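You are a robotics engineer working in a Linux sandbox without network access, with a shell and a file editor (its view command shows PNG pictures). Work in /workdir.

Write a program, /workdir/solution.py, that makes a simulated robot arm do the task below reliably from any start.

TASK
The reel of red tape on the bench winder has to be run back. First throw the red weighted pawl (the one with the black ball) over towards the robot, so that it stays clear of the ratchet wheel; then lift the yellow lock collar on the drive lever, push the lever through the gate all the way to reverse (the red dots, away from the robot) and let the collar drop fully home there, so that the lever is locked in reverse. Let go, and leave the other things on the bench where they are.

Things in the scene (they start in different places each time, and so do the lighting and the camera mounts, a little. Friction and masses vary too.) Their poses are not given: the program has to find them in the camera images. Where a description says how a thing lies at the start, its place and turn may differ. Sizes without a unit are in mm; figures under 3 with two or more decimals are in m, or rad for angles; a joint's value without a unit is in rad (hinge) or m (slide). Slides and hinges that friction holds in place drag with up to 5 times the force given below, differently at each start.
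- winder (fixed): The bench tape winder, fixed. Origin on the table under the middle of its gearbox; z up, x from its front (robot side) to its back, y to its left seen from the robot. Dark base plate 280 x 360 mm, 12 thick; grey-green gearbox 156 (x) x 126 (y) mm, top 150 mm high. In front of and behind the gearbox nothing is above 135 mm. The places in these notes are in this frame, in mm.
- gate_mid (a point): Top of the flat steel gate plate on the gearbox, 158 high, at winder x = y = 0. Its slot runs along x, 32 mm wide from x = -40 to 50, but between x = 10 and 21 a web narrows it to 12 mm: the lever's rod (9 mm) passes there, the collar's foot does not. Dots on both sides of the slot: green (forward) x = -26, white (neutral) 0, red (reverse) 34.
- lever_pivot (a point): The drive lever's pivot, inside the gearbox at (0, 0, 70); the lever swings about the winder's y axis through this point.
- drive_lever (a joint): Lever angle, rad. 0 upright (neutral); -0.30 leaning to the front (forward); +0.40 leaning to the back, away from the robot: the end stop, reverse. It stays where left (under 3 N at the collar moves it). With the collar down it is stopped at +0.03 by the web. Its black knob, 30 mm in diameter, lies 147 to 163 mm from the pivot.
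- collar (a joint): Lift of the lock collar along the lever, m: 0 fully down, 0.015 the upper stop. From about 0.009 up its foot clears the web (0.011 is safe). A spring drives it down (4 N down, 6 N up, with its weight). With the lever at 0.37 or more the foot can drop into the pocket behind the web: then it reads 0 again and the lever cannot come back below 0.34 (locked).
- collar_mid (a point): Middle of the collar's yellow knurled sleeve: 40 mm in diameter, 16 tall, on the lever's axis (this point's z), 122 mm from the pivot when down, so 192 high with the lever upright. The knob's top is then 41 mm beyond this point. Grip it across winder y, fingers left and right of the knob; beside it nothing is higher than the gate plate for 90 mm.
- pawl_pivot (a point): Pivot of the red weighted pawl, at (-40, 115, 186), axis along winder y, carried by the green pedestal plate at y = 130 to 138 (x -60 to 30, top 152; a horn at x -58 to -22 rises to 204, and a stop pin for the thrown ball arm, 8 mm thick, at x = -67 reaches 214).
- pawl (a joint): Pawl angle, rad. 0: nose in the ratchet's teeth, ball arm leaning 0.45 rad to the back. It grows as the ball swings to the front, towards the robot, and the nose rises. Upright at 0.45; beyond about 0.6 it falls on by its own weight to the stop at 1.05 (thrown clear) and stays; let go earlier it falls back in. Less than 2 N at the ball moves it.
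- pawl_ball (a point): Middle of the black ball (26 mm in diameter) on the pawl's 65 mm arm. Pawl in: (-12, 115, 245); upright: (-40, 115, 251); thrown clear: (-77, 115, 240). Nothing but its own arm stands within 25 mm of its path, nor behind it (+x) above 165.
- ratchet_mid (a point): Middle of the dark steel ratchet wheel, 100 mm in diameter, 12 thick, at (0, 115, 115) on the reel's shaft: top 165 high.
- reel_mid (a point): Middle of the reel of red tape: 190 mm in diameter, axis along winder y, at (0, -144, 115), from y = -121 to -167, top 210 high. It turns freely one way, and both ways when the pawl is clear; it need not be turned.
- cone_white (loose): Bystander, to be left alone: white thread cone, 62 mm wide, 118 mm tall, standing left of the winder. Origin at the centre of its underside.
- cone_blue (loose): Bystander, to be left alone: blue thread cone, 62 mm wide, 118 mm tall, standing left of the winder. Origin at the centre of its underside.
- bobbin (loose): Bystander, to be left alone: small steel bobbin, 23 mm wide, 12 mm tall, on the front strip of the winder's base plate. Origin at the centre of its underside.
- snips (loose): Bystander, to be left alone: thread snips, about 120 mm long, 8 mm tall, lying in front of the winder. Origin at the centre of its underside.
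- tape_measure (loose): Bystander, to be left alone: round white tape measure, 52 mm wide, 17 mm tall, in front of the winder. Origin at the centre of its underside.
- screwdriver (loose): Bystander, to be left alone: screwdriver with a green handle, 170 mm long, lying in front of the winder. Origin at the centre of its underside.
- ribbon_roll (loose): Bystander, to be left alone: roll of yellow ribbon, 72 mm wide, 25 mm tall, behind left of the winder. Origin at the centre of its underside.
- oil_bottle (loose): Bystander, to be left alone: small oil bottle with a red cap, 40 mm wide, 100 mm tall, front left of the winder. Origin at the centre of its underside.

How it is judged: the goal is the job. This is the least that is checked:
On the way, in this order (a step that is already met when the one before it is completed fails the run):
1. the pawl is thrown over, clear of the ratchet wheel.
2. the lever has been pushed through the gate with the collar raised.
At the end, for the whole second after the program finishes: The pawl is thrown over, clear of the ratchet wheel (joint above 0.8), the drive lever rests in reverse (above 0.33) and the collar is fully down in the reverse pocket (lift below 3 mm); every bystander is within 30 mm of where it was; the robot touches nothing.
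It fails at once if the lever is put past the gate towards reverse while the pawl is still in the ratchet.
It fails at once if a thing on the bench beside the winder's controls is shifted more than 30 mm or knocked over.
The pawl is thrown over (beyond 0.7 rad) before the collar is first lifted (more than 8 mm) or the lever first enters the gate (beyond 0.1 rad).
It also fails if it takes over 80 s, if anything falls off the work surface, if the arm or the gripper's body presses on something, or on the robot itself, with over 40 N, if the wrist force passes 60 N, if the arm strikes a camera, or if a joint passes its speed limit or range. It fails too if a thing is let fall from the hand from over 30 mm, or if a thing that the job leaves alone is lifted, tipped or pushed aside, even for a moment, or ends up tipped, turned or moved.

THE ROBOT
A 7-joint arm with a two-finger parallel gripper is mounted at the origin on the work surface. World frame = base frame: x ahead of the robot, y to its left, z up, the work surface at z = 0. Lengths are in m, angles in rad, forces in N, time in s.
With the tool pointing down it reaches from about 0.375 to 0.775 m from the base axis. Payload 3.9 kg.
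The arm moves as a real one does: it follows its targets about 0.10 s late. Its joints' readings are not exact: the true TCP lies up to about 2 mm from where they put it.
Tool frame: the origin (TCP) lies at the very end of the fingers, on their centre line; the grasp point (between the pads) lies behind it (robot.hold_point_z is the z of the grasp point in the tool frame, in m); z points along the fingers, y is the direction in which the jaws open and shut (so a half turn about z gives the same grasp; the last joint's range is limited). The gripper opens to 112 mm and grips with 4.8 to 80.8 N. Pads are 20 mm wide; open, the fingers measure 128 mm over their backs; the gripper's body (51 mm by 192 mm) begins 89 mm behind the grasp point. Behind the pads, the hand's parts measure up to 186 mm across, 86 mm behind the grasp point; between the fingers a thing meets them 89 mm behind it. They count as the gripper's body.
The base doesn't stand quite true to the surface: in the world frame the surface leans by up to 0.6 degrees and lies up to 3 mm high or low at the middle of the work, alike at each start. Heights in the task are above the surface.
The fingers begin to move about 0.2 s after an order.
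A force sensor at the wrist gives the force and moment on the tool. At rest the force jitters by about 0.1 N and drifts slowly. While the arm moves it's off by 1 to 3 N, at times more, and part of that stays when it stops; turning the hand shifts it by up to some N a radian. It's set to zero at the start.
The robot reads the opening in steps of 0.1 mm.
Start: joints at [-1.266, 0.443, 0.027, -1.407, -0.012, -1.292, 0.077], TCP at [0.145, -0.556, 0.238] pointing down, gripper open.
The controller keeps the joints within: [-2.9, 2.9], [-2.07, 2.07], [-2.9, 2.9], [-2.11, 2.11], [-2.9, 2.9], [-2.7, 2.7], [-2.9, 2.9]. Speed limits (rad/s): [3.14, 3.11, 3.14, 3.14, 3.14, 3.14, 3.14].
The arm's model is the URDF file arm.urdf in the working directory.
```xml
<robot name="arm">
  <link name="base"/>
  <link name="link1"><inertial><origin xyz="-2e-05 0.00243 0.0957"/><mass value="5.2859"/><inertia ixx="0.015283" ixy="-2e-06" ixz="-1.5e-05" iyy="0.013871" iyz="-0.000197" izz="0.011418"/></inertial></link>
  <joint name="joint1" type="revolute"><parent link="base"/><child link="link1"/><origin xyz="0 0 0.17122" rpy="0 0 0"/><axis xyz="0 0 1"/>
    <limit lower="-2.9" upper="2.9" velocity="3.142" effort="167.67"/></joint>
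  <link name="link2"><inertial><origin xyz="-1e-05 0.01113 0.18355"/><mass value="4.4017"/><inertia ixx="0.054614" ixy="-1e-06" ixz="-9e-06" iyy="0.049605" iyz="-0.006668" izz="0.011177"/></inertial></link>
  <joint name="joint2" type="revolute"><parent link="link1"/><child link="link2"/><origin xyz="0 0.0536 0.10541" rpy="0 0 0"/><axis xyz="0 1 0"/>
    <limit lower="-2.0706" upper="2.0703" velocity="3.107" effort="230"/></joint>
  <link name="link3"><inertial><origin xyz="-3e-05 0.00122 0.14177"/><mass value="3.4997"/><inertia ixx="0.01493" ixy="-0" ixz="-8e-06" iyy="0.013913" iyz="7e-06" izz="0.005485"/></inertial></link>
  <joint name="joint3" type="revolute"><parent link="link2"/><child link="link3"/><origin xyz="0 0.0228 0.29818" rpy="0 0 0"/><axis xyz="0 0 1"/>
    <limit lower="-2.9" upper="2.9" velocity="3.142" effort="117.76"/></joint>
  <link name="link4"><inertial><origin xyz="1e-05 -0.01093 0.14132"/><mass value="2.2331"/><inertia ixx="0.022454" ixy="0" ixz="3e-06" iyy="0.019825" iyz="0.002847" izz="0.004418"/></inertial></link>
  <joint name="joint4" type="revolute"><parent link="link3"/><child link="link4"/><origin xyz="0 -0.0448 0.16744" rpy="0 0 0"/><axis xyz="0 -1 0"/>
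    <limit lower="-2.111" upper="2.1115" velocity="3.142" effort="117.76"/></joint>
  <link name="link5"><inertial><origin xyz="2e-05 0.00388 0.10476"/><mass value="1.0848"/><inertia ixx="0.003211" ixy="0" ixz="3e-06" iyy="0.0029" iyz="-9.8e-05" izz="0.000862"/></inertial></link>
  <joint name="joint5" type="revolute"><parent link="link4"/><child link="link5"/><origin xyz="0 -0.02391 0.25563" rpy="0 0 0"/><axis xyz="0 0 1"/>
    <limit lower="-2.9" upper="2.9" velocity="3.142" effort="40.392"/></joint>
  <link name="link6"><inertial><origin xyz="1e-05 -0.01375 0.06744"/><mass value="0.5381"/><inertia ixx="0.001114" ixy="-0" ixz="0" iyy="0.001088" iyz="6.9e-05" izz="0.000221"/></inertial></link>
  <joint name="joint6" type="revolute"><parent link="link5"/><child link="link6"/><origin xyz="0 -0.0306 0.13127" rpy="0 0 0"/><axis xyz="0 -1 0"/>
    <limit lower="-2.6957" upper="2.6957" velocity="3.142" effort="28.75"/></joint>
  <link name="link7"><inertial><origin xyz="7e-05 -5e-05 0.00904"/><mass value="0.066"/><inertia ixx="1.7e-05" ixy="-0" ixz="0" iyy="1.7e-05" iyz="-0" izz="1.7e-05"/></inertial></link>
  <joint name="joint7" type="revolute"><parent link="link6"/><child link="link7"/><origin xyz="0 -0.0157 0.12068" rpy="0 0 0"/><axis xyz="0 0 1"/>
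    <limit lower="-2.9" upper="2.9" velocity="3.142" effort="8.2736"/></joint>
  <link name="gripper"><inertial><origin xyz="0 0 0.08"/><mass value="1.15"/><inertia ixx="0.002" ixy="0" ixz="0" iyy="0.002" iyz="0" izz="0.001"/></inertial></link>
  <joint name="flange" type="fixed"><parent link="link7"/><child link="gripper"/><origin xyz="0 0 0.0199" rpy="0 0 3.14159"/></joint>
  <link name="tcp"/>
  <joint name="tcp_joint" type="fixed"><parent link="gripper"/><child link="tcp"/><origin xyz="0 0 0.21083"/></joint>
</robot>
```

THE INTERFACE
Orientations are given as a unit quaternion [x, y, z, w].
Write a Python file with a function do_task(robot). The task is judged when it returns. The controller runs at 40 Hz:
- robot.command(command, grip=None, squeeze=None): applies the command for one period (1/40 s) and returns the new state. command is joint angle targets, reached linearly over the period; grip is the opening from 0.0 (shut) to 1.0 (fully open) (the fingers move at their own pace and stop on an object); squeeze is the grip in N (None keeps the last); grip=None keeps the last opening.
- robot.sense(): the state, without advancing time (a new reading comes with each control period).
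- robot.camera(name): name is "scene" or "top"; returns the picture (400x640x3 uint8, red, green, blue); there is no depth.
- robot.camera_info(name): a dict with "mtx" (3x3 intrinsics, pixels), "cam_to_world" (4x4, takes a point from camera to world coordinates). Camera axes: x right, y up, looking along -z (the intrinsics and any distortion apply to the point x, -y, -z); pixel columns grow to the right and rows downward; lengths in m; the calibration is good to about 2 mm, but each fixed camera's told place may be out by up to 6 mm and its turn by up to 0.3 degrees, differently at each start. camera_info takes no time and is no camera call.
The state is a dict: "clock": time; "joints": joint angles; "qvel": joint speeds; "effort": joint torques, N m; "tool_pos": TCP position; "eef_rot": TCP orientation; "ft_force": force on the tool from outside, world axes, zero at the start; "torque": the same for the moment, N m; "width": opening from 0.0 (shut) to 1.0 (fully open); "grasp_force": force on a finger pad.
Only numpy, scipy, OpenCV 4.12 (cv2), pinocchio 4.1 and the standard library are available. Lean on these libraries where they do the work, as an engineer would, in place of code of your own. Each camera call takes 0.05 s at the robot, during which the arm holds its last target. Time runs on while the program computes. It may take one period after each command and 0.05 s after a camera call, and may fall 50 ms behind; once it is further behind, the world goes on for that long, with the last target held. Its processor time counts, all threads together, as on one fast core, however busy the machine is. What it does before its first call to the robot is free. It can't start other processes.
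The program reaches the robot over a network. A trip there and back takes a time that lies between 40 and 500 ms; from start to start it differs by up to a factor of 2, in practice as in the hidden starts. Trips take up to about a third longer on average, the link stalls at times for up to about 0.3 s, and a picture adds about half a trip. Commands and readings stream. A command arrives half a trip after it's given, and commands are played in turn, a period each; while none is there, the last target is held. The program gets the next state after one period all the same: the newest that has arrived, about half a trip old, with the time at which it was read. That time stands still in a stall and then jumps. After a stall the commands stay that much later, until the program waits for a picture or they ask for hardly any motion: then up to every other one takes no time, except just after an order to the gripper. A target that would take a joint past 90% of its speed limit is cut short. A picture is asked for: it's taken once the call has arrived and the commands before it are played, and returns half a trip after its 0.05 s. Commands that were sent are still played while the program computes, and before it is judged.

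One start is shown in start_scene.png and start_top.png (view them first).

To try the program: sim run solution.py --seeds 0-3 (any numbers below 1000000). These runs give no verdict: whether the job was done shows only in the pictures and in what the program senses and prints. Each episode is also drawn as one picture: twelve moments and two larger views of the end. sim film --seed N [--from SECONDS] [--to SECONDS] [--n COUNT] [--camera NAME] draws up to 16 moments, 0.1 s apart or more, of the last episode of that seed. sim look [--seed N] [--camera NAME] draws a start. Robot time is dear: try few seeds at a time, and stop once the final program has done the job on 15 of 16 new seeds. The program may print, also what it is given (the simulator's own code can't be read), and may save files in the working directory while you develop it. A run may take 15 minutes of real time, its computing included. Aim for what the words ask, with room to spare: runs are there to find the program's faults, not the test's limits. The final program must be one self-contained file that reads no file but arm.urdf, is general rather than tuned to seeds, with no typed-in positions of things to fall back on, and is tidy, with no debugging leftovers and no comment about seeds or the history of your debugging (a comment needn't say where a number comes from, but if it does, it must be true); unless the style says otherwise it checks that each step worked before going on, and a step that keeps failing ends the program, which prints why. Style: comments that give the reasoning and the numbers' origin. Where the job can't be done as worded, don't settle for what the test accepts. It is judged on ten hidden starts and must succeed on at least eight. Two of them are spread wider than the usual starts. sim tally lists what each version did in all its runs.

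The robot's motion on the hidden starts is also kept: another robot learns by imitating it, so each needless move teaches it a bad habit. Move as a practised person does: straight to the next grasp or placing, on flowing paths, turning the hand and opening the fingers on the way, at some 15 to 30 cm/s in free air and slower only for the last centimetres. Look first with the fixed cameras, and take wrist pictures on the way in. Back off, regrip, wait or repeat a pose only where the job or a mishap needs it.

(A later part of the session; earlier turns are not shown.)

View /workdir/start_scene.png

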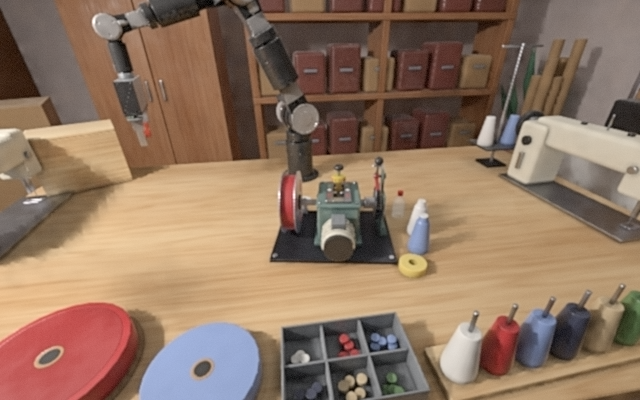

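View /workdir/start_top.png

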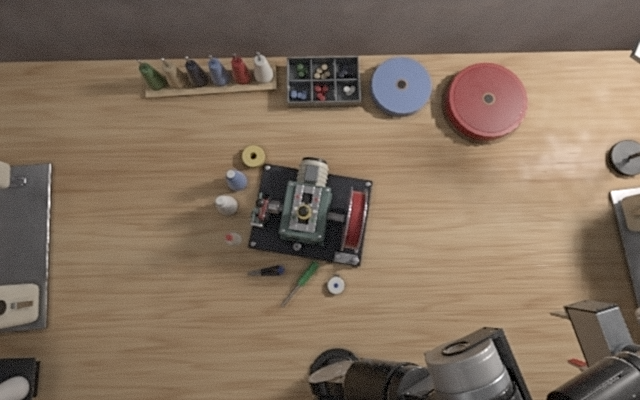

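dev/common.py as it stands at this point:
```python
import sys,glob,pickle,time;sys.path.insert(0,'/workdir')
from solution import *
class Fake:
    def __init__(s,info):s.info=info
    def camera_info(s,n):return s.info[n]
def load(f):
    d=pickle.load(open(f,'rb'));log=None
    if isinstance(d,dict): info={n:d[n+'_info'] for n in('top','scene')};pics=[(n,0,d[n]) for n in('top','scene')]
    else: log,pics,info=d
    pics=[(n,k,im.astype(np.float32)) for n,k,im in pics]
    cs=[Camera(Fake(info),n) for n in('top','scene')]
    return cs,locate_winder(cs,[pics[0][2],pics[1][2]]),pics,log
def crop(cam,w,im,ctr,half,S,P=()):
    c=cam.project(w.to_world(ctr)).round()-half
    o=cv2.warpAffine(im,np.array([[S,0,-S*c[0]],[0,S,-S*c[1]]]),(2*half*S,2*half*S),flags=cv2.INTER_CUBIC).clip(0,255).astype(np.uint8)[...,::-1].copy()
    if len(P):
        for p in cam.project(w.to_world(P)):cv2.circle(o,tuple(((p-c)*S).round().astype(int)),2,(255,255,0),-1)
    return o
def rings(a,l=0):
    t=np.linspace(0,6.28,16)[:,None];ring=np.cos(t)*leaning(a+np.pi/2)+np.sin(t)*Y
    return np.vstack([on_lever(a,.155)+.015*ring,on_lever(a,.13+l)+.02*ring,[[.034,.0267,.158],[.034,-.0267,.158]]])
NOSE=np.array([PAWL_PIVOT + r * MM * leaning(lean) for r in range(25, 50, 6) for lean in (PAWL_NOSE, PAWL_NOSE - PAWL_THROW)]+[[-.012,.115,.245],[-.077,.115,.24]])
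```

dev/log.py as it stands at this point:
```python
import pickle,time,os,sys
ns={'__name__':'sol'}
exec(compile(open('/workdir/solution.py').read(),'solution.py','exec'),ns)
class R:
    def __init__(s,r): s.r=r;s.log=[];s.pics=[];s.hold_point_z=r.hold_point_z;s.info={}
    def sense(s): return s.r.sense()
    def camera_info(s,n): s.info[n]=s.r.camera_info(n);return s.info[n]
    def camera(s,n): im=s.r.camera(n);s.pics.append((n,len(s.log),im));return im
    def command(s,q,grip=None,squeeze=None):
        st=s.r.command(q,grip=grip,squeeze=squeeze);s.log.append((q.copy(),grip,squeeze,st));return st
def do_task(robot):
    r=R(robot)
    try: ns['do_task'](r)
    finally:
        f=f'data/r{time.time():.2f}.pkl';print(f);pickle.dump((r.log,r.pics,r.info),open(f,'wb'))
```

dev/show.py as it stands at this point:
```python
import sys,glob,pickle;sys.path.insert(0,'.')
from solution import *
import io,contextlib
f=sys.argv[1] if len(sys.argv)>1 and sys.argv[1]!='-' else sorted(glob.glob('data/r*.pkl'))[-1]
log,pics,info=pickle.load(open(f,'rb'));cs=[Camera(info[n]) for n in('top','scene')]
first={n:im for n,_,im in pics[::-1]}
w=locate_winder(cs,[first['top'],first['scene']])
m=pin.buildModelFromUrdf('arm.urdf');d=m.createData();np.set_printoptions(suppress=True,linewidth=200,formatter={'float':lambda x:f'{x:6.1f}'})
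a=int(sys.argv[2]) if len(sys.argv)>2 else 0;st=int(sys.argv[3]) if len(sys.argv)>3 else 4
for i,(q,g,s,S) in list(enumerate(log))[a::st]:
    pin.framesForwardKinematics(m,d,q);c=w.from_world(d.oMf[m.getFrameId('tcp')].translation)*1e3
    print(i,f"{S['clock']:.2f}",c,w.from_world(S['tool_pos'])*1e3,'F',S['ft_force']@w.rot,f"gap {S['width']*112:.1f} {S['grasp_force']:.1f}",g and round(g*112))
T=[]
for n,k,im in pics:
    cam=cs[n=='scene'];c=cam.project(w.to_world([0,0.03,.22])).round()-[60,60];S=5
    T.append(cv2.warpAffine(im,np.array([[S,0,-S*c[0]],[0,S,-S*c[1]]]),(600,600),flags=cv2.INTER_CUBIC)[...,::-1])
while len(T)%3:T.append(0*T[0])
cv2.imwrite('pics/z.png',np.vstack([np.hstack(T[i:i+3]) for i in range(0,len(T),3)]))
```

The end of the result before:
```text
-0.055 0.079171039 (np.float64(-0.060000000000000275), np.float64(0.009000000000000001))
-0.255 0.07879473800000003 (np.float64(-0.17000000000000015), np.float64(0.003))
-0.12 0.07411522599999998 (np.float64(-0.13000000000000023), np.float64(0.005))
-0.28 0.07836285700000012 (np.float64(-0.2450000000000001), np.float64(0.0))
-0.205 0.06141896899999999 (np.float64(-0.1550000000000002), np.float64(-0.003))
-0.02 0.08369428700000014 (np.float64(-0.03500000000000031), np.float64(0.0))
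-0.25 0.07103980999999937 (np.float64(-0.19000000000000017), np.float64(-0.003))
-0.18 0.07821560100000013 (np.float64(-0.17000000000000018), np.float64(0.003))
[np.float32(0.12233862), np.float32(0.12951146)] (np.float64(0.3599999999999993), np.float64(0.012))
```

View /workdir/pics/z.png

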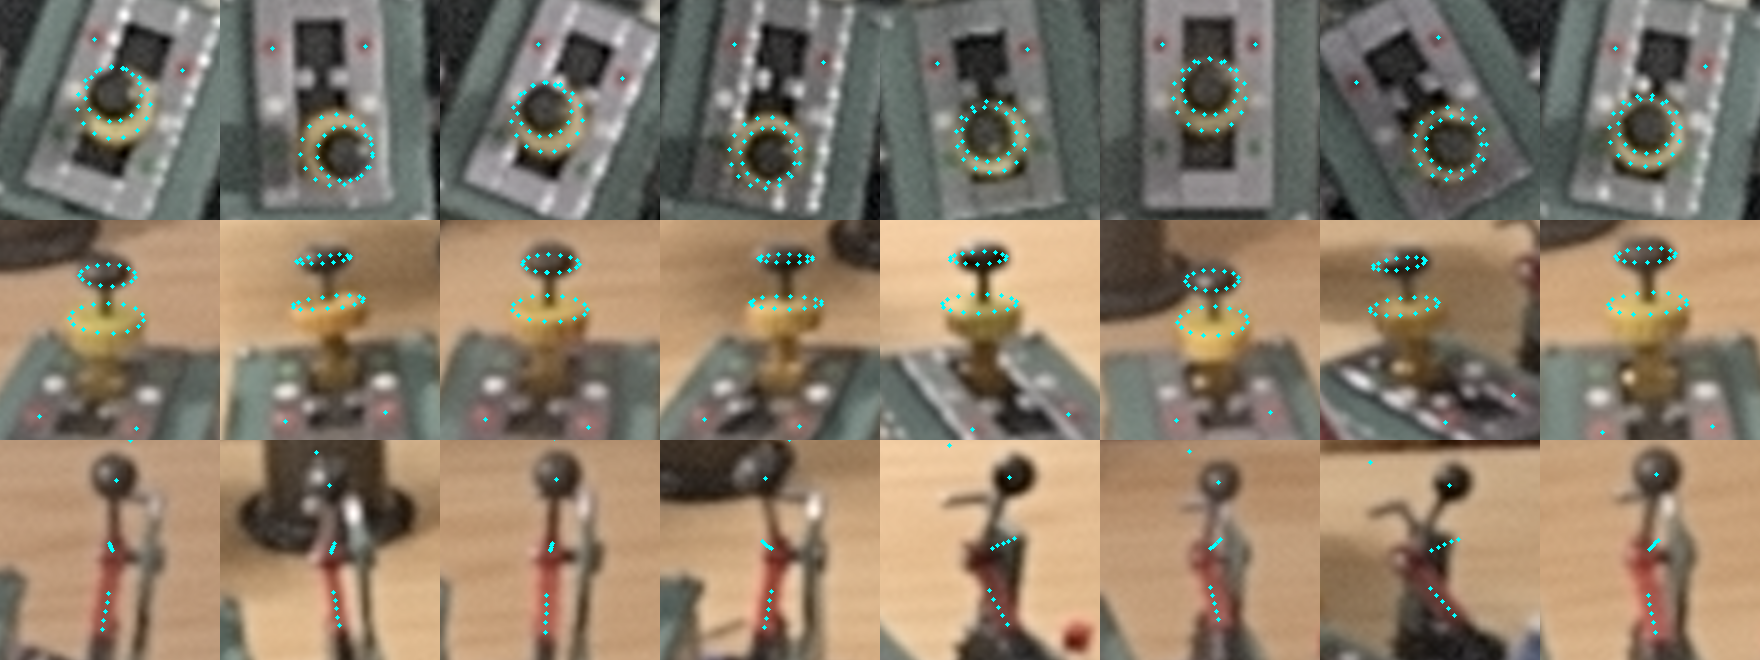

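```bash
cd /workdir; cat > dev/show.py <<'E'
from common import *
f=sys.argv[1] if len(sys.argv)>1 and sys.argv[1]!='-' else sorted(glob.glob('data/r*.pkl'))[-1]
cs,w,pics,log=load(f)
m=pin.buildModelFromUrdf('arm.urdf');d=m.createData();np.set_printoptions(suppress=True,linewidth=200,formatter={'float':lambda x:f'{x:6.1f}'})
a=int(sys.argv[2]) if len(sys.argv)>2 else pics[2][1]-10;st=int(sys.argv[3]) if len(sys.argv)>3 else 4
def pol(q):
    pin.framesForwardKinematics(m,d,q);p=w.from_world(d.oMf[m.getFrameId('tcp')].act(np.array([0,0,-.0115])))-LEVER_PIVOT
    return np.array([np.arctan2(p[0],p[2])*100,(np.hypot(p[0],p[2])-.122)*1e3,p[1]*1e3])
for i,(q,g,s,S) in list(enumerate(log))[a::st]:
    c=pol(S['joints']);F=S['ft_force']@w.rot;an=c[0]/100
    print(i,f"{S['clock']:.2f}",pol(q),c,'Ft,Fr,Fy',np.array([F@leaning(an+np.pi/2),F@leaning(an),F[1]]),f"gap {S['width']*112:.1f} {S['grasp_force']:.1f}",g and round(g*112))
E
sim run dev/log.py --seeds 0-2; for f in $(ls data/r*.pkl | tail -3); do echo $f; python dev/show.py $f; done
```

```text
seed 0: ran (12.77 s, 0.13 s of it while the program computed)
  peaks (forces smoothed over 0.04 s; joint_speed as a share of its limit): {'wrist_N': 10.59, 'joint_speed': 0.28}
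  printed:
    winder [573.1  20.5   2. ] -21.9 lever -0.055
    pawl 0.12552081
    swing [0.39891103 0.01272649] 0.41481481481481486 0.011843733586307548 -0.0008002105767769326 [-5.37183976 -3.27344782 -3.15309271]
    end -0.20000000000000012 0.006 None
    data/r1799215237.16.pkl
seed 1: ran (14.13 s, 0.1 s of it while the program computed)
  peaks (forces smoothed over 0.04 s; joint_speed as a share of its limit): {'wrist_N': 14.31, 'joint_speed': 0.32}
  printed:
    winder [614.5 137.   -0.9] 6.8 lever -0.205
    pawl 0.25306755
    swing [0.39514467 0.01182285] 0.41481481481481486 0.01260623481885493 -0.0007745117347371588 [-4.5374614  -0.81904164 -2.11948925]
    end 0.42499999999999927 0.0 None
    data/r1799215238.42.pkl
seed 2: ran (12.99 s, 0.16 s of it while the program computed)
  peaks (forces smoothed over 0.04 s; joint_speed as a share of its limit): {'wrist_N': 15.87, 'joint_speed': 0.31}
  printed:
    winder [ 569.1 -107.9   -0.7] -17.8 lever -0.28
    pawl 0.27939823
    swing [0.39504277 0.0118373 ] 0.41481481481481486 0.012626142893701044 -0.001010875770493657 [-1.87560575 -1.25779709 -4.94508257]
    end -0.17000000000000015 0.004 None
    data/r1799215239.38.pkl
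seed 0 drawn, picture: /workdir/pics/film_12_0.png
seed 1 drawn, picture: /workdir/pics/film_12_1.png
seed 2 drawn, picture: /workdir/pics/film_12_2.png
3 run
data/r1799215237.16.pkl
226 6.36 [  -5.6    7.5    0.0] [  -5.7   45.6   -0.3] Ft,Fr,Fy [  -0.5   -0.4   -0.5] gap 66.0 0.0 66
230 6.47 [  -5.5    1.7    0.0] [  -5.5   31.1   -0.4] Ft,Fr,Fy [  -1.0    0.2   -0.2] gap 66.0 0.0 30
234 6.55 [  -5.5    0.0    0.0] [  -5.2   22.5   -1.0] Ft,Fr,Fy [  -1.0   -0.4   -1.2] gap 66.0 0.0 30
238 7.05 [  -5.5    0.0    0.0] [  -6.0   -1.2   -0.7] Ft,Fr,Fy [  -0.3    0.2   -0.5] gap 44.3 0.0 None
242 7.17 [  -5.5    0.3   -0.0] [  -5.9   -1.1   -0.8] Ft,Fr,Fy [  -1.3    0.4   -4.3] gap 39.7 15.0 None
246 7.25 [  -5.5    2.7   -0.1] [  -5.9   -1.1   -0.8] Ft,Fr,Fy [  -1.5    0.2   -4.3] gap 39.7 15.0 None
250 7.36 [  -5.5    6.5   -0.1] [  -5.9   -1.1   -0.8] Ft,Fr,Fy [  -2.5   -2.0   -5.1] gap 39.5 35.1 None
254 7.47 [  -5.5   10.3   -0.1] [  -5.9   -0.8   -0.8] Ft,Fr,Fy [  -2.7   -4.4   -5.7] gap 39.5 35.0 None
258 7.57 [  -5.5   12.7   -0.2] [  -5.9    1.4   -0.8] Ft,Fr,Fy [  -2.8   -4.8   -5.7] gap 39.5 35.0 None
262 7.67 [  -5.2   13.0   -0.3] [  -5.9    5.1   -0.8] Ft,Fr,Fy [  -3.6   -5.6   -5.6] gap 39.5 35.0 None
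266 7.75 [  -3.5   13.0   -0.3] [  -5.9    8.6   -0.8] Ft,Fr,Fy [  -4.4   -5.2   -5.5] gap 39.5 35.0 None
270 7.87 [  -0.6   13.0   -0.4] [  -5.9   12.2   -0.8] Ft,Fr,Fy [  -4.3   -5.4   -5.3] gap 39.5 35.0 None
274 7.97 [   3.8   13.0   -0.4] [  -5.8   13.2   -0.8] Ft,Fr,Fy [  -4.7   -5.8   -5.3] gap 39.5 35.0 None
278 8.06 [   9.3   13.0   -0.5] [  -4.7   13.7   -0.8] Ft,Fr,Fy [  -4.6   -6.2   -5.4] gap 39.5 35.0 None
282 8.15 [  14.8   13.0   -0.5] [  -2.4   14.0   -0.7] Ft,Fr,Fy [  -4.9   -5.9   -6.0] gap 39.5 35.0 None
286 8.26 [  20.3   12.9   -0.6] [   1.9   14.3   -0.6] Ft,Fr,Fy [  -3.8   -6.8   -5.5] gap 39.5 35.0 None
290 8.37 [  25.7   12.6   -0.6] [   7.9   14.3   -0.6] Ft,Fr,Fy [  -4.1   -5.5   -5.7] gap 39.5 35.0 None
294 8.46 [  30.5   12.4   -0.7] [  13.1   13.9   -0.5] Ft,Fr,Fy [  -4.5   -5.2   -4.3] gap 39.5 35.0 None
298 8.55 [  34.4   12.2   -0.7] [  18.2   13.4   -0.5] Ft,Fr,Fy [  -3.6   -5.7   -3.9] gap 39.5 35.0 None
302 8.65 [  37.4   12.1   -0.7] [  23.3   13.5   -0.4] Ft,Fr,Fy [  -3.3   -5.7   -5.0] gap 39.5 35.0 None
306 8.75 [  39.7   11.9   -0.7] [  28.5   13.1   -0.4] Ft,Fr,Fy [  -3.2   -4.8   -3.0] gap 39.5 35.0 None
310 8.87 [  41.0   11.9   -0.8] [  33.6   12.3   -0.3] Ft,Fr,Fy [  -3.7   -5.7   -3.2] gap 39.5 35.0 None
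314 8.96 [  41.5   11.8   -0.8] [  36.7   11.9   -0.3] Ft,Fr,Fy [  -3.5   -5.0   -3.5] gap 39.5 35.0 None
318 9.07 [  41.5   11.8   -0.8] [  39.5   11.6   -0.3] Ft,Fr,Fy [  -3.7   -5.0   -3.3] gap 39.5 35.0 None
322 9.15 [  41.5   10.6   -0.8] [  41.0   11.4   -0.3] Ft,Fr,Fy [  -3.4   -4.7   -2.8] gap 39.5 35.0 None
326 9.27 [  41.5    7.4   -0.8] [  41.4   11.0   -0.3] Ft,Fr,Fy [  -6.1   -4.9   -2.6] gap 39.5 35.0 None
330 9.35 [  41.5    3.5   -0.8] [  41.4   11.2   -0.3] Ft,Fr,Fy [  -5.6   -5.0   -3.0] gap 39.5 35.0 None
334 9.45 [  41.5    0.3   -0.9] [  41.4   11.2   -0.3] Ft,Fr,Fy [  -5.6   -4.4   -3.4] gap 39.5 35.0 None
338 9.56 [  41.5   -0.9   -0.9] [  41.5    9.6   -0.2] Ft,Fr,Fy [  -6.7   -4.5   -4.8] gap 39.5 35.0 None
342 9.66 [  41.5   -0.9   -0.9] [  41.6    7.1   -0.2] Ft,Fr,Fy [  -8.5   -4.5   -5.4] gap 39.5 35.0 None
346 9.75 [  41.5   -0.9   -1.0] [  41.6    5.5   -0.2] Ft,Fr,Fy [  -8.2   -4.0   -5.3] gap 39.5 35.0 None
350 9.87 [  41.5   -0.9   -1.0] [  41.6    2.8   -0.2] Ft,Fr,Fy [  -6.8   -4.3   -4.3] gap 39.5 35.0 66
354 9.95 [  41.5   -0.9   -1.0] [  41.6    2.1   -0.2] Ft,Fr,Fy [  -6.8   -3.8   -4.0] gap 39.5 35.0 66
358 10.06 [  41.5   -0.9   -1.0] [  41.6    2.1   -0.3] Ft,Fr,Fy [  -6.7   -3.8   -3.7] gap 39.5 35.0 66
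362 10.16 [  41.4   -0.7   -1.0] [  41.6    2.1   -0.2] Ft,Fr,Fy [  -6.8   -3.9   -3.9] gap 39.5 35.0 None
366 10.23 [  39.3    3.0   -1.0] [  41.6    2.1   -0.2] Ft,Fr,Fy [  -6.8   -3.9   -4.0] gap 39.5 35.0 None
370 10.36 [  34.6   12.7   -1.0] [  42.0    2.1    0.2] Ft,Fr,Fy [  -0.6    0.3   -0.6] gap 49.2 0.0 None
374 10.46 [  28.4   28.4   -1.0] [  41.8    1.5    0.0] Ft,Fr,Fy [  -0.5    0.3   -0.2] gap 61.1 0.0 None
378 10.57 [  22.9   46.4   -1.0] [  40.7   -0.4   -0.6] Ft,Fr,Fy [   0.3   -0.9   -0.5] gap 65.5 0.0 None
382 10.67 [  19.3   61.2   -1.0] [  36.6    5.5   -1.5] Ft,Fr,Fy [   0.7   -0.2   -0.5] gap 65.9 0.0 None
386 10.75 [  17.4   69.7   -1.0] [  31.6   18.7   -2.9] Ft,Fr,Fy [  -0.1    0.5   -1.5] gap 66.0 0.0 None
390 10.84 [  17.0   72.1   -1.0] [  26.1   36.3   -3.5] Ft,Fr,Fy [  -0.2   -0.6   -1.2] gap 66.0 0.0 None
data/r1799215238.42.pkl
242 6.97 [ -22.1    8.4   -0.0] [ -26.9   65.9    2.9] Ft,Fr,Fy [  -0.5    1.2    0.8] gap 66.0 0.0 66
246 7.07 [ -21.0    2.4    0.0] [ -25.8   51.9    2.7] Ft,Fr,Fy [   0.3   -0.2    0.1] gap 66.0 0.0 30
250 7.19 [ -20.5    0.1   -0.0] [ -24.6   34.1    2.4] Ft,Fr,Fy [  -0.1    0.0    1.2] gap 66.0 0.0 30
254 7.83 [ -20.5    0.1   -0.1] [ -21.0   -0.5   -2.6] Ft,Fr,Fy [   0.2    5.8  -12.7] gap 39.7 14.0 None
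258 7.94 [ -20.5    1.9   -0.2] [ -20.9   -0.5   -2.7] Ft,Fr,Fy [  -1.0    4.1   -5.6] gap 39.7 15.0 None
262 8.04 [ -20.5    5.5   -0.3] [ -20.9   -0.5   -2.7] Ft,Fr,Fy [  -1.1    4.1   -5.8] gap 39.7 15.0 None
266 8.13 [ -20.5    9.5   -0.3] [ -20.9   -0.5   -2.7] Ft,Fr,Fy [  -1.1    4.1   -5.6] gap 39.5 34.7 None
270 8.24 [ -20.5   12.3   -0.4] [ -20.9   -0.5   -2.7] Ft,Fr,Fy [  -0.9    1.5   -5.3] gap 39.5 35.0 None
274 8.32 [ -20.4   13.0   -0.4] [ -21.0    0.2   -2.6] Ft,Fr,Fy [   2.5   -4.3   -7.1] gap 39.5 35.0 None
278 8.40 [ -19.1   13.0   -0.5] [ -21.1    1.5   -2.6] Ft,Fr,Fy [   3.2   -4.1   -6.3] gap 39.5 35.0 None
282 8.50 [ -16.3   13.0   -0.6] [ -21.1    3.9   -2.6] Ft,Fr,Fy [   3.6   -4.7   -5.8] gap 39.5 35.0 None
286 8.64 [ -12.0   13.0   -0.6] [ -21.1    7.2   -2.6] Ft,Fr,Fy [   2.6   -4.5   -5.2] gap 39.5 35.0 None
290 8.74 [  -8.0   13.0   -0.7] [ -21.1    8.4   -2.6] Ft,Fr,Fy [   2.2   -5.5   -5.0] gap 39.5 35.0 None
294 8.84 [  -4.6   13.0   -0.7] [ -20.5   11.4   -2.6] Ft,Fr,Fy [  -1.1   -5.2   -4.3] gap 39.5 35.0 None
298 8.93 [  -0.1   13.0   -0.7] [ -18.1   13.1   -2.6] Ft,Fr,Fy [  -1.8   -5.7   -3.5] gap 39.5 35.0 None
302 9.02 [   5.4   12.9   -0.8] [ -14.5   13.6   -2.5] Ft,Fr,Fy [  -1.5   -5.7   -3.5] gap 39.5 35.0 None
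306 9.13 [  10.9   12.8   -0.8] [  -9.2   13.1   -2.4] Ft,Fr,Fy [  -0.9   -4.8   -2.0] gap 39.5 35.0 None
310 9.23 [  16.4   12.8   -0.8] [  -5.8   12.6   -2.4] Ft,Fr,Fy [  -0.8   -5.0   -1.7] gap 39.5 35.0 None
314 9.33 [  21.9   12.7   -0.8] [  -1.8   13.2   -2.3] Ft,Fr,Fy [  -1.2   -5.3   -2.1] gap 39.5 35.0 None
318 9.44 [  27.2   12.6   -0.8] [   4.2   13.6   -2.2] Ft,Fr,Fy [  -1.1   -4.5   -1.3] gap 39.5 35.0 None
322 9.53 [  31.6   12.5   -0.8] [   8.8   12.6   -2.2] Ft,Fr,Fy [  -0.6   -5.6   -0.8] gap 39.5 35.0 None
326 9.62 [  35.3   12.5   -0.8] [  12.8   12.9   -2.1] Ft,Fr,Fy [  -1.1   -4.9   -1.8] gap 39.5 35.0 None
330 9.73 [  38.1   12.5   -0.8] [  19.0   13.4   -2.0] Ft,Fr,Fy [  -0.2   -4.7   -1.3] gap 39.5 35.0 None
334 9.84 [  40.1   12.4   -0.8] [  25.0   12.9   -2.0] Ft,Fr,Fy [  -0.4   -4.2   -1.3] gap 39.5 35.0 None
338 9.94 [  41.3   12.4   -0.8] [  29.9   12.2   -1.9] Ft,Fr,Fy [  -0.2   -5.2   -0.9] gap 39.5 35.0 None
342 10.01 [  41.5   12.4   -0.8] [  32.7   11.9   -1.9] Ft,Fr,Fy [  -0.1   -4.7   -0.8] gap 39.5 35.0 None
346 10.13 [  41.5   12.5   -0.8] [  36.9   11.6   -1.9] Ft,Fr,Fy [  -0.1   -4.5   -1.1] gap 39.5 35.0 None
350 10.22 [  41.5   12.6   -0.8] [  39.1   11.3   -1.9] Ft,Fr,Fy [  -3.4   -3.7   -0.8] gap 39.5 35.0 None
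354 10.33 [  41.5   11.5   -0.8] [  39.2   10.4   -1.9] Ft,Fr,Fy [  -9.4   -4.7   -0.9] gap 39.5 35.0 None
358 10.43 [  41.5    8.5   -0.8] [  39.3   10.1   -1.9] Ft,Fr,Fy [ -11.3   -4.6   -0.6] gap 39.5 35.0 None
362 10.54 [  41.5    4.9   -0.8] [  39.3   10.5   -1.9] Ft,Fr,Fy [ -10.5   -5.1   -0.9] gap 39.5 35.0 None
366 10.64 [  41.5    1.9   -0.8] [  39.2   10.6   -1.9] Ft,Fr,Fy [ -10.2   -5.1   -1.0] gap 39.5 35.0 None
370 10.74 [  41.5    0.8   -0.8] [  39.2   10.7   -1.9] Ft,Fr,Fy [  -9.7   -4.6   -0.8] gap 39.5 35.0 None
374 10.83 [  41.5    0.8   -0.8] [  39.2    9.5   -1.9] Ft,Fr,Fy [ -10.5   -4.4   -1.2] gap 39.5 35.0 None
378 10.90 [  41.5    0.8   -0.8] [  39.3    7.7   -1.9] Ft,Fr,Fy [ -10.9   -3.8   -1.7] gap 39.5 35.0 None
382 11.04 [  41.5    0.8   -0.8] [  39.3    3.8   -1.8] Ft,Fr,Fy [ -12.7   -3.8   -2.8] gap 39.5 35.0 66
386 11.14 [  41.5    0.8   -0.8] [  39.3    2.3   -1.9] Ft,Fr,Fy [ -12.7   -3.9   -1.6] gap 39.5 35.0 66
390 11.22 [  41.5    0.8   -0.8] [  39.3    2.1   -1.9] Ft,Fr,Fy [ -12.9   -4.0   -1.4] gap 39.5 35.0 66
394 11.34 [  41.5    0.8   -0.8] [  39.3    2.1   -1.9] Ft,Fr,Fy [ -12.9   -4.0   -1.3] gap 39.5 35.0 None
398 11.43 [  40.1    3.2   -0.8] [  39.3    2.1   -1.9] Ft,Fr,Fy [ -12.7   -3.8   -1.2] gap 39.5 35.0 None
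402 11.54 [  36.0   11.3   -0.8] [  39.3    2.1   -1.9] Ft,Fr,Fy [ -12.6   -3.7   -0.9] gap 39.7 17.3 None
406 11.64 [  30.1   25.6   -0.8] [  40.7    2.5   -1.6] Ft,Fr,Fy [   0.4    0.5    0.4] gap 48.2 0.0 None
410 11.74 [  24.3   43.4   -0.8] [  41.1    2.6   -1.5] Ft,Fr,Fy [   0.4    0.1    0.5] gap 60.1 0.0 None
414 11.84 [  20.2   59.5   -0.8] [  41.2    1.6   -1.5] Ft,Fr,Fy [   0.8   -0.3    0.3] gap 65.3 0.0 None
418 11.90 [  17.9   69.6   -0.8] [  39.6    2.1   -1.7] Ft,Fr,Fy [   0.9   -0.9    0.9] gap 65.8 0.0 None
422 12.04 [  17.2   73.3   -0.8] [  31.3   19.6   -1.9] Ft,Fr,Fy [   1.4   -0.3    0.6] gap 66.0 0.0 None
data/r1799215239.38.pkl
211 6.09 [ -28.4    8.7   -0.0] [ -28.4   52.5    1.9] Ft,Fr,Fy [  -0.7    0.2   -0.5] gap 66.0 0.0 66
215 6.20 [ -28.1    2.5    0.0] [ -28.2   37.5    1.9] Ft,Fr,Fy [   0.0   -0.4    0.7] gap 66.0 0.0 30
219 6.28 [ -28.0    0.1    0.0] [ -28.2   26.8    1.5] Ft,Fr,Fy [   0.2   -0.1   -0.1] gap 66.0 0.0 30
223 6.82 [ -28.0   -0.0   -0.0] [ -28.0   -0.5   -0.9] Ft,Fr,Fy [   2.3    0.7  -18.1] gap 42.3 8.8 None
227 6.90 [ -28.0    0.7   -0.2] [ -28.3   -0.5   -2.5] Ft,Fr,Fy [  -1.0    1.5   -7.4] gap 39.7 15.0 None
231 6.99 [ -28.0    3.5   -0.2] [ -28.3   -0.6   -2.5] Ft,Fr,Fy [  -1.1    1.5   -7.5] gap 39.7 15.0 None
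235 7.12 [ -28.0    7.5   -0.3] [ -28.3   -0.6   -2.6] Ft,Fr,Fy [  -1.1    1.5   -7.6] gap 39.5 35.0 None
239 7.19 [ -28.0   11.1   -0.4] [ -28.3   -0.6   -2.6] Ft,Fr,Fy [  -1.2    1.0   -7.6] gap 39.5 35.0 None
243 7.30 [ -28.0   12.9   -0.5] [ -28.3    0.5   -2.5] Ft,Fr,Fy [   1.2   -4.1   -8.1] gap 39.5 35.0 None
247 7.41 [ -27.4   13.0   -0.6] [ -28.4    2.8   -2.5] Ft,Fr,Fy [   1.3   -4.5   -7.4] gap 39.5 35.0 None
251 7.52 [ -25.4   13.0   -0.7] [ -28.4    5.4   -2.5] Ft,Fr,Fy [   2.0   -5.3   -6.7] gap 39.5 35.0 None
255 7.62 [ -21.8   13.0   -0.7] [ -28.4    7.7   -2.5] Ft,Fr,Fy [   1.6   -4.8   -6.7] gap 39.5 35.0 None
259 7.71 [ -16.8   13.0   -0.8] [ -28.4    8.7   -2.6] Ft,Fr,Fy [   0.5   -5.7   -6.1] gap 39.5 35.0 None
263 7.82 [ -11.8   13.0   -0.9] [ -27.2   11.8   -2.5] Ft,Fr,Fy [  -1.3   -4.8   -5.6] gap 39.5 35.0 None
267 7.92 [  -6.3   13.0   -0.9] [ -24.2   13.4   -2.5] Ft,Fr,Fy [  -1.6   -5.3   -5.3] gap 39.5 35.0 None
271 8.03 [  -0.8   12.9   -1.0] [ -19.6   13.7   -2.5] Ft,Fr,Fy [  -1.4   -5.2   -4.1] gap 39.5 35.0 None
275 8.12 [   4.7   12.8   -1.0] [ -14.6   13.5   -2.4] Ft,Fr,Fy [  -0.6   -4.4   -2.8] gap 39.5 35.0 None
279 8.22 [  10.2   12.7   -1.0] [  -9.4   13.2   -2.3] Ft,Fr,Fy [  -1.4   -5.2   -2.9] gap 39.5 35.0 None
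283 8.31 [  15.7   12.6   -1.0] [  -4.3   13.2   -2.2] Ft,Fr,Fy [  -1.3   -5.6   -1.6] gap 39.5 35.0 None
287 8.41 [  21.2   12.6   -1.0] [   1.3   13.0   -2.1] Ft,Fr,Fy [  -0.5   -5.1   -1.7] gap 39.5 35.0 None
291 8.52 [  26.6   12.5   -1.0] [   7.3   12.8   -2.1] Ft,Fr,Fy [  -0.7   -5.0   -2.0] gap 39.5 35.0 None
295 8.61 [  31.1   12.5   -1.0] [  12.4   12.8   -2.0] Ft,Fr,Fy [  -0.4   -6.1   -1.6] gap 39.5 35.0 None
299 8.72 [  34.9   12.4   -1.0] [  18.4   12.8   -2.0] Ft,Fr,Fy [  -0.2   -5.8   -1.4] gap 39.5 35.0 None
303 8.81 [  37.8   12.4   -1.0] [  23.4   12.7   -2.0] Ft,Fr,Fy [  -0.4   -4.8   -1.9] gap 39.5 35.0 None
307 8.91 [  39.9   12.4   -1.0] [  28.7   12.2   -1.9] Ft,Fr,Fy [  -0.9   -5.0   -1.5] gap 39.5 35.0 None
311 9.01 [  41.2   12.4   -1.0] [  33.2   11.7   -1.9] Ft,Fr,Fy [  -1.1   -5.2   -1.5] gap 39.5 35.0 None
315 9.10 [  41.5   12.5   -1.0] [  36.5   11.5   -1.9] Ft,Fr,Fy [  -0.4   -5.1   -1.8] gap 39.5 35.0 None
319 9.22 [  41.5   12.6   -1.0] [  39.7   11.2   -1.9] Ft,Fr,Fy [   0.3   -5.1   -1.3] gap 39.5 35.0 None
323 9.32 [  41.5   10.9   -1.0] [  39.9   10.8   -1.8] Ft,Fr,Fy [  -9.5   -5.1   -1.4] gap 39.5 35.0 None
327 9.39 [  41.5    7.6   -1.0] [  39.9   10.6   -1.9] Ft,Fr,Fy [ -11.9   -4.8   -1.0] gap 39.5 35.0 None
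331 9.52 [  41.5    4.0   -1.0] [  39.9   10.8   -1.9] Ft,Fr,Fy [ -11.9   -5.1   -1.3] gap 39.5 35.0 None
335 9.61 [  41.5    1.4   -1.0] [  39.9   10.9   -1.9] Ft,Fr,Fy [ -11.4   -5.3   -1.1] gap 39.5 35.0 None
339 9.62 [  41.5    0.8   -1.0] [  39.9   10.9   -1.9] Ft,Fr,Fy [ -11.5   -5.2   -1.2] gap 39.5 35.0 None
343 9.82 [  41.5    0.8   -1.0] [  40.0    7.1   -1.8] Ft,Fr,Fy [ -14.0   -5.3   -3.0] gap 39.5 35.0 None
347 9.92 [  41.5    0.8   -1.0] [  40.0    5.6   -1.8] Ft,Fr,Fy [ -14.8   -4.4   -3.2] gap 39.5 35.0 None
351 10.02 [  41.5    0.8   -1.1] [  40.0    4.2   -1.8] Ft,Fr,Fy [ -14.9   -4.1   -3.1] gap 39.5 35.0 None
355 10.12 [  41.5    0.8   -1.1] [  40.0    2.9   -1.8] Ft,Fr,Fy [ -14.3   -4.4   -3.3] gap 39.5 35.0 66
359 10.22 [  41.5    0.8   -1.1] [  40.0    2.7   -1.8] Ft,Fr,Fy [ -14.7   -4.3   -3.2] gap 39.5 35.0 66
363 10.31 [  41.5    0.8   -1.1] [  40.0    2.7   -1.8] Ft,Fr,Fy [ -14.8   -4.4   -2.1] gap 39.5 35.0 66
367 10.42 [  40.7    2.1   -1.1] [  40.0    2.7   -1.9] Ft,Fr,Fy [ -15.0   -4.1   -1.6] gap 39.5 35.0 None
371 10.51 [  37.3    8.8   -1.1] [  40.6    2.8   -1.7] Ft,Fr,Fy [   6.3    2.0    0.9] gap 40.4 0.0 None
375 10.60 [  31.6   21.6   -1.1] [  41.6    2.8   -1.5] Ft,Fr,Fy [  -0.3   -0.0   -0.0] gap 49.2 0.0 None
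379 10.72 [  25.6   39.1   -1.1] [  41.8    2.7   -1.5] Ft,Fr,Fy [   0.0    0.5    0.3] gap 62.6 0.0 None
383 10.82 [  21.0   56.1   -1.1] [  40.8    1.1   -1.7] Ft,Fr,Fy [   1.0   -0.9   -0.1] gap 65.5 0.0 None
387 10.92 [  18.3   67.9   -1.1] [  36.1    8.0   -2.0] Ft,Fr,Fy [   0.3   -0.7    0.0] gap 65.9 0.0 None
391 11.02 [  17.3   73.1   -1.1] [  29.6   24.6   -2.4] Ft,Fr,Fy [  -0.2   -0.2    0.2] gap 66.0 0.0 None
```

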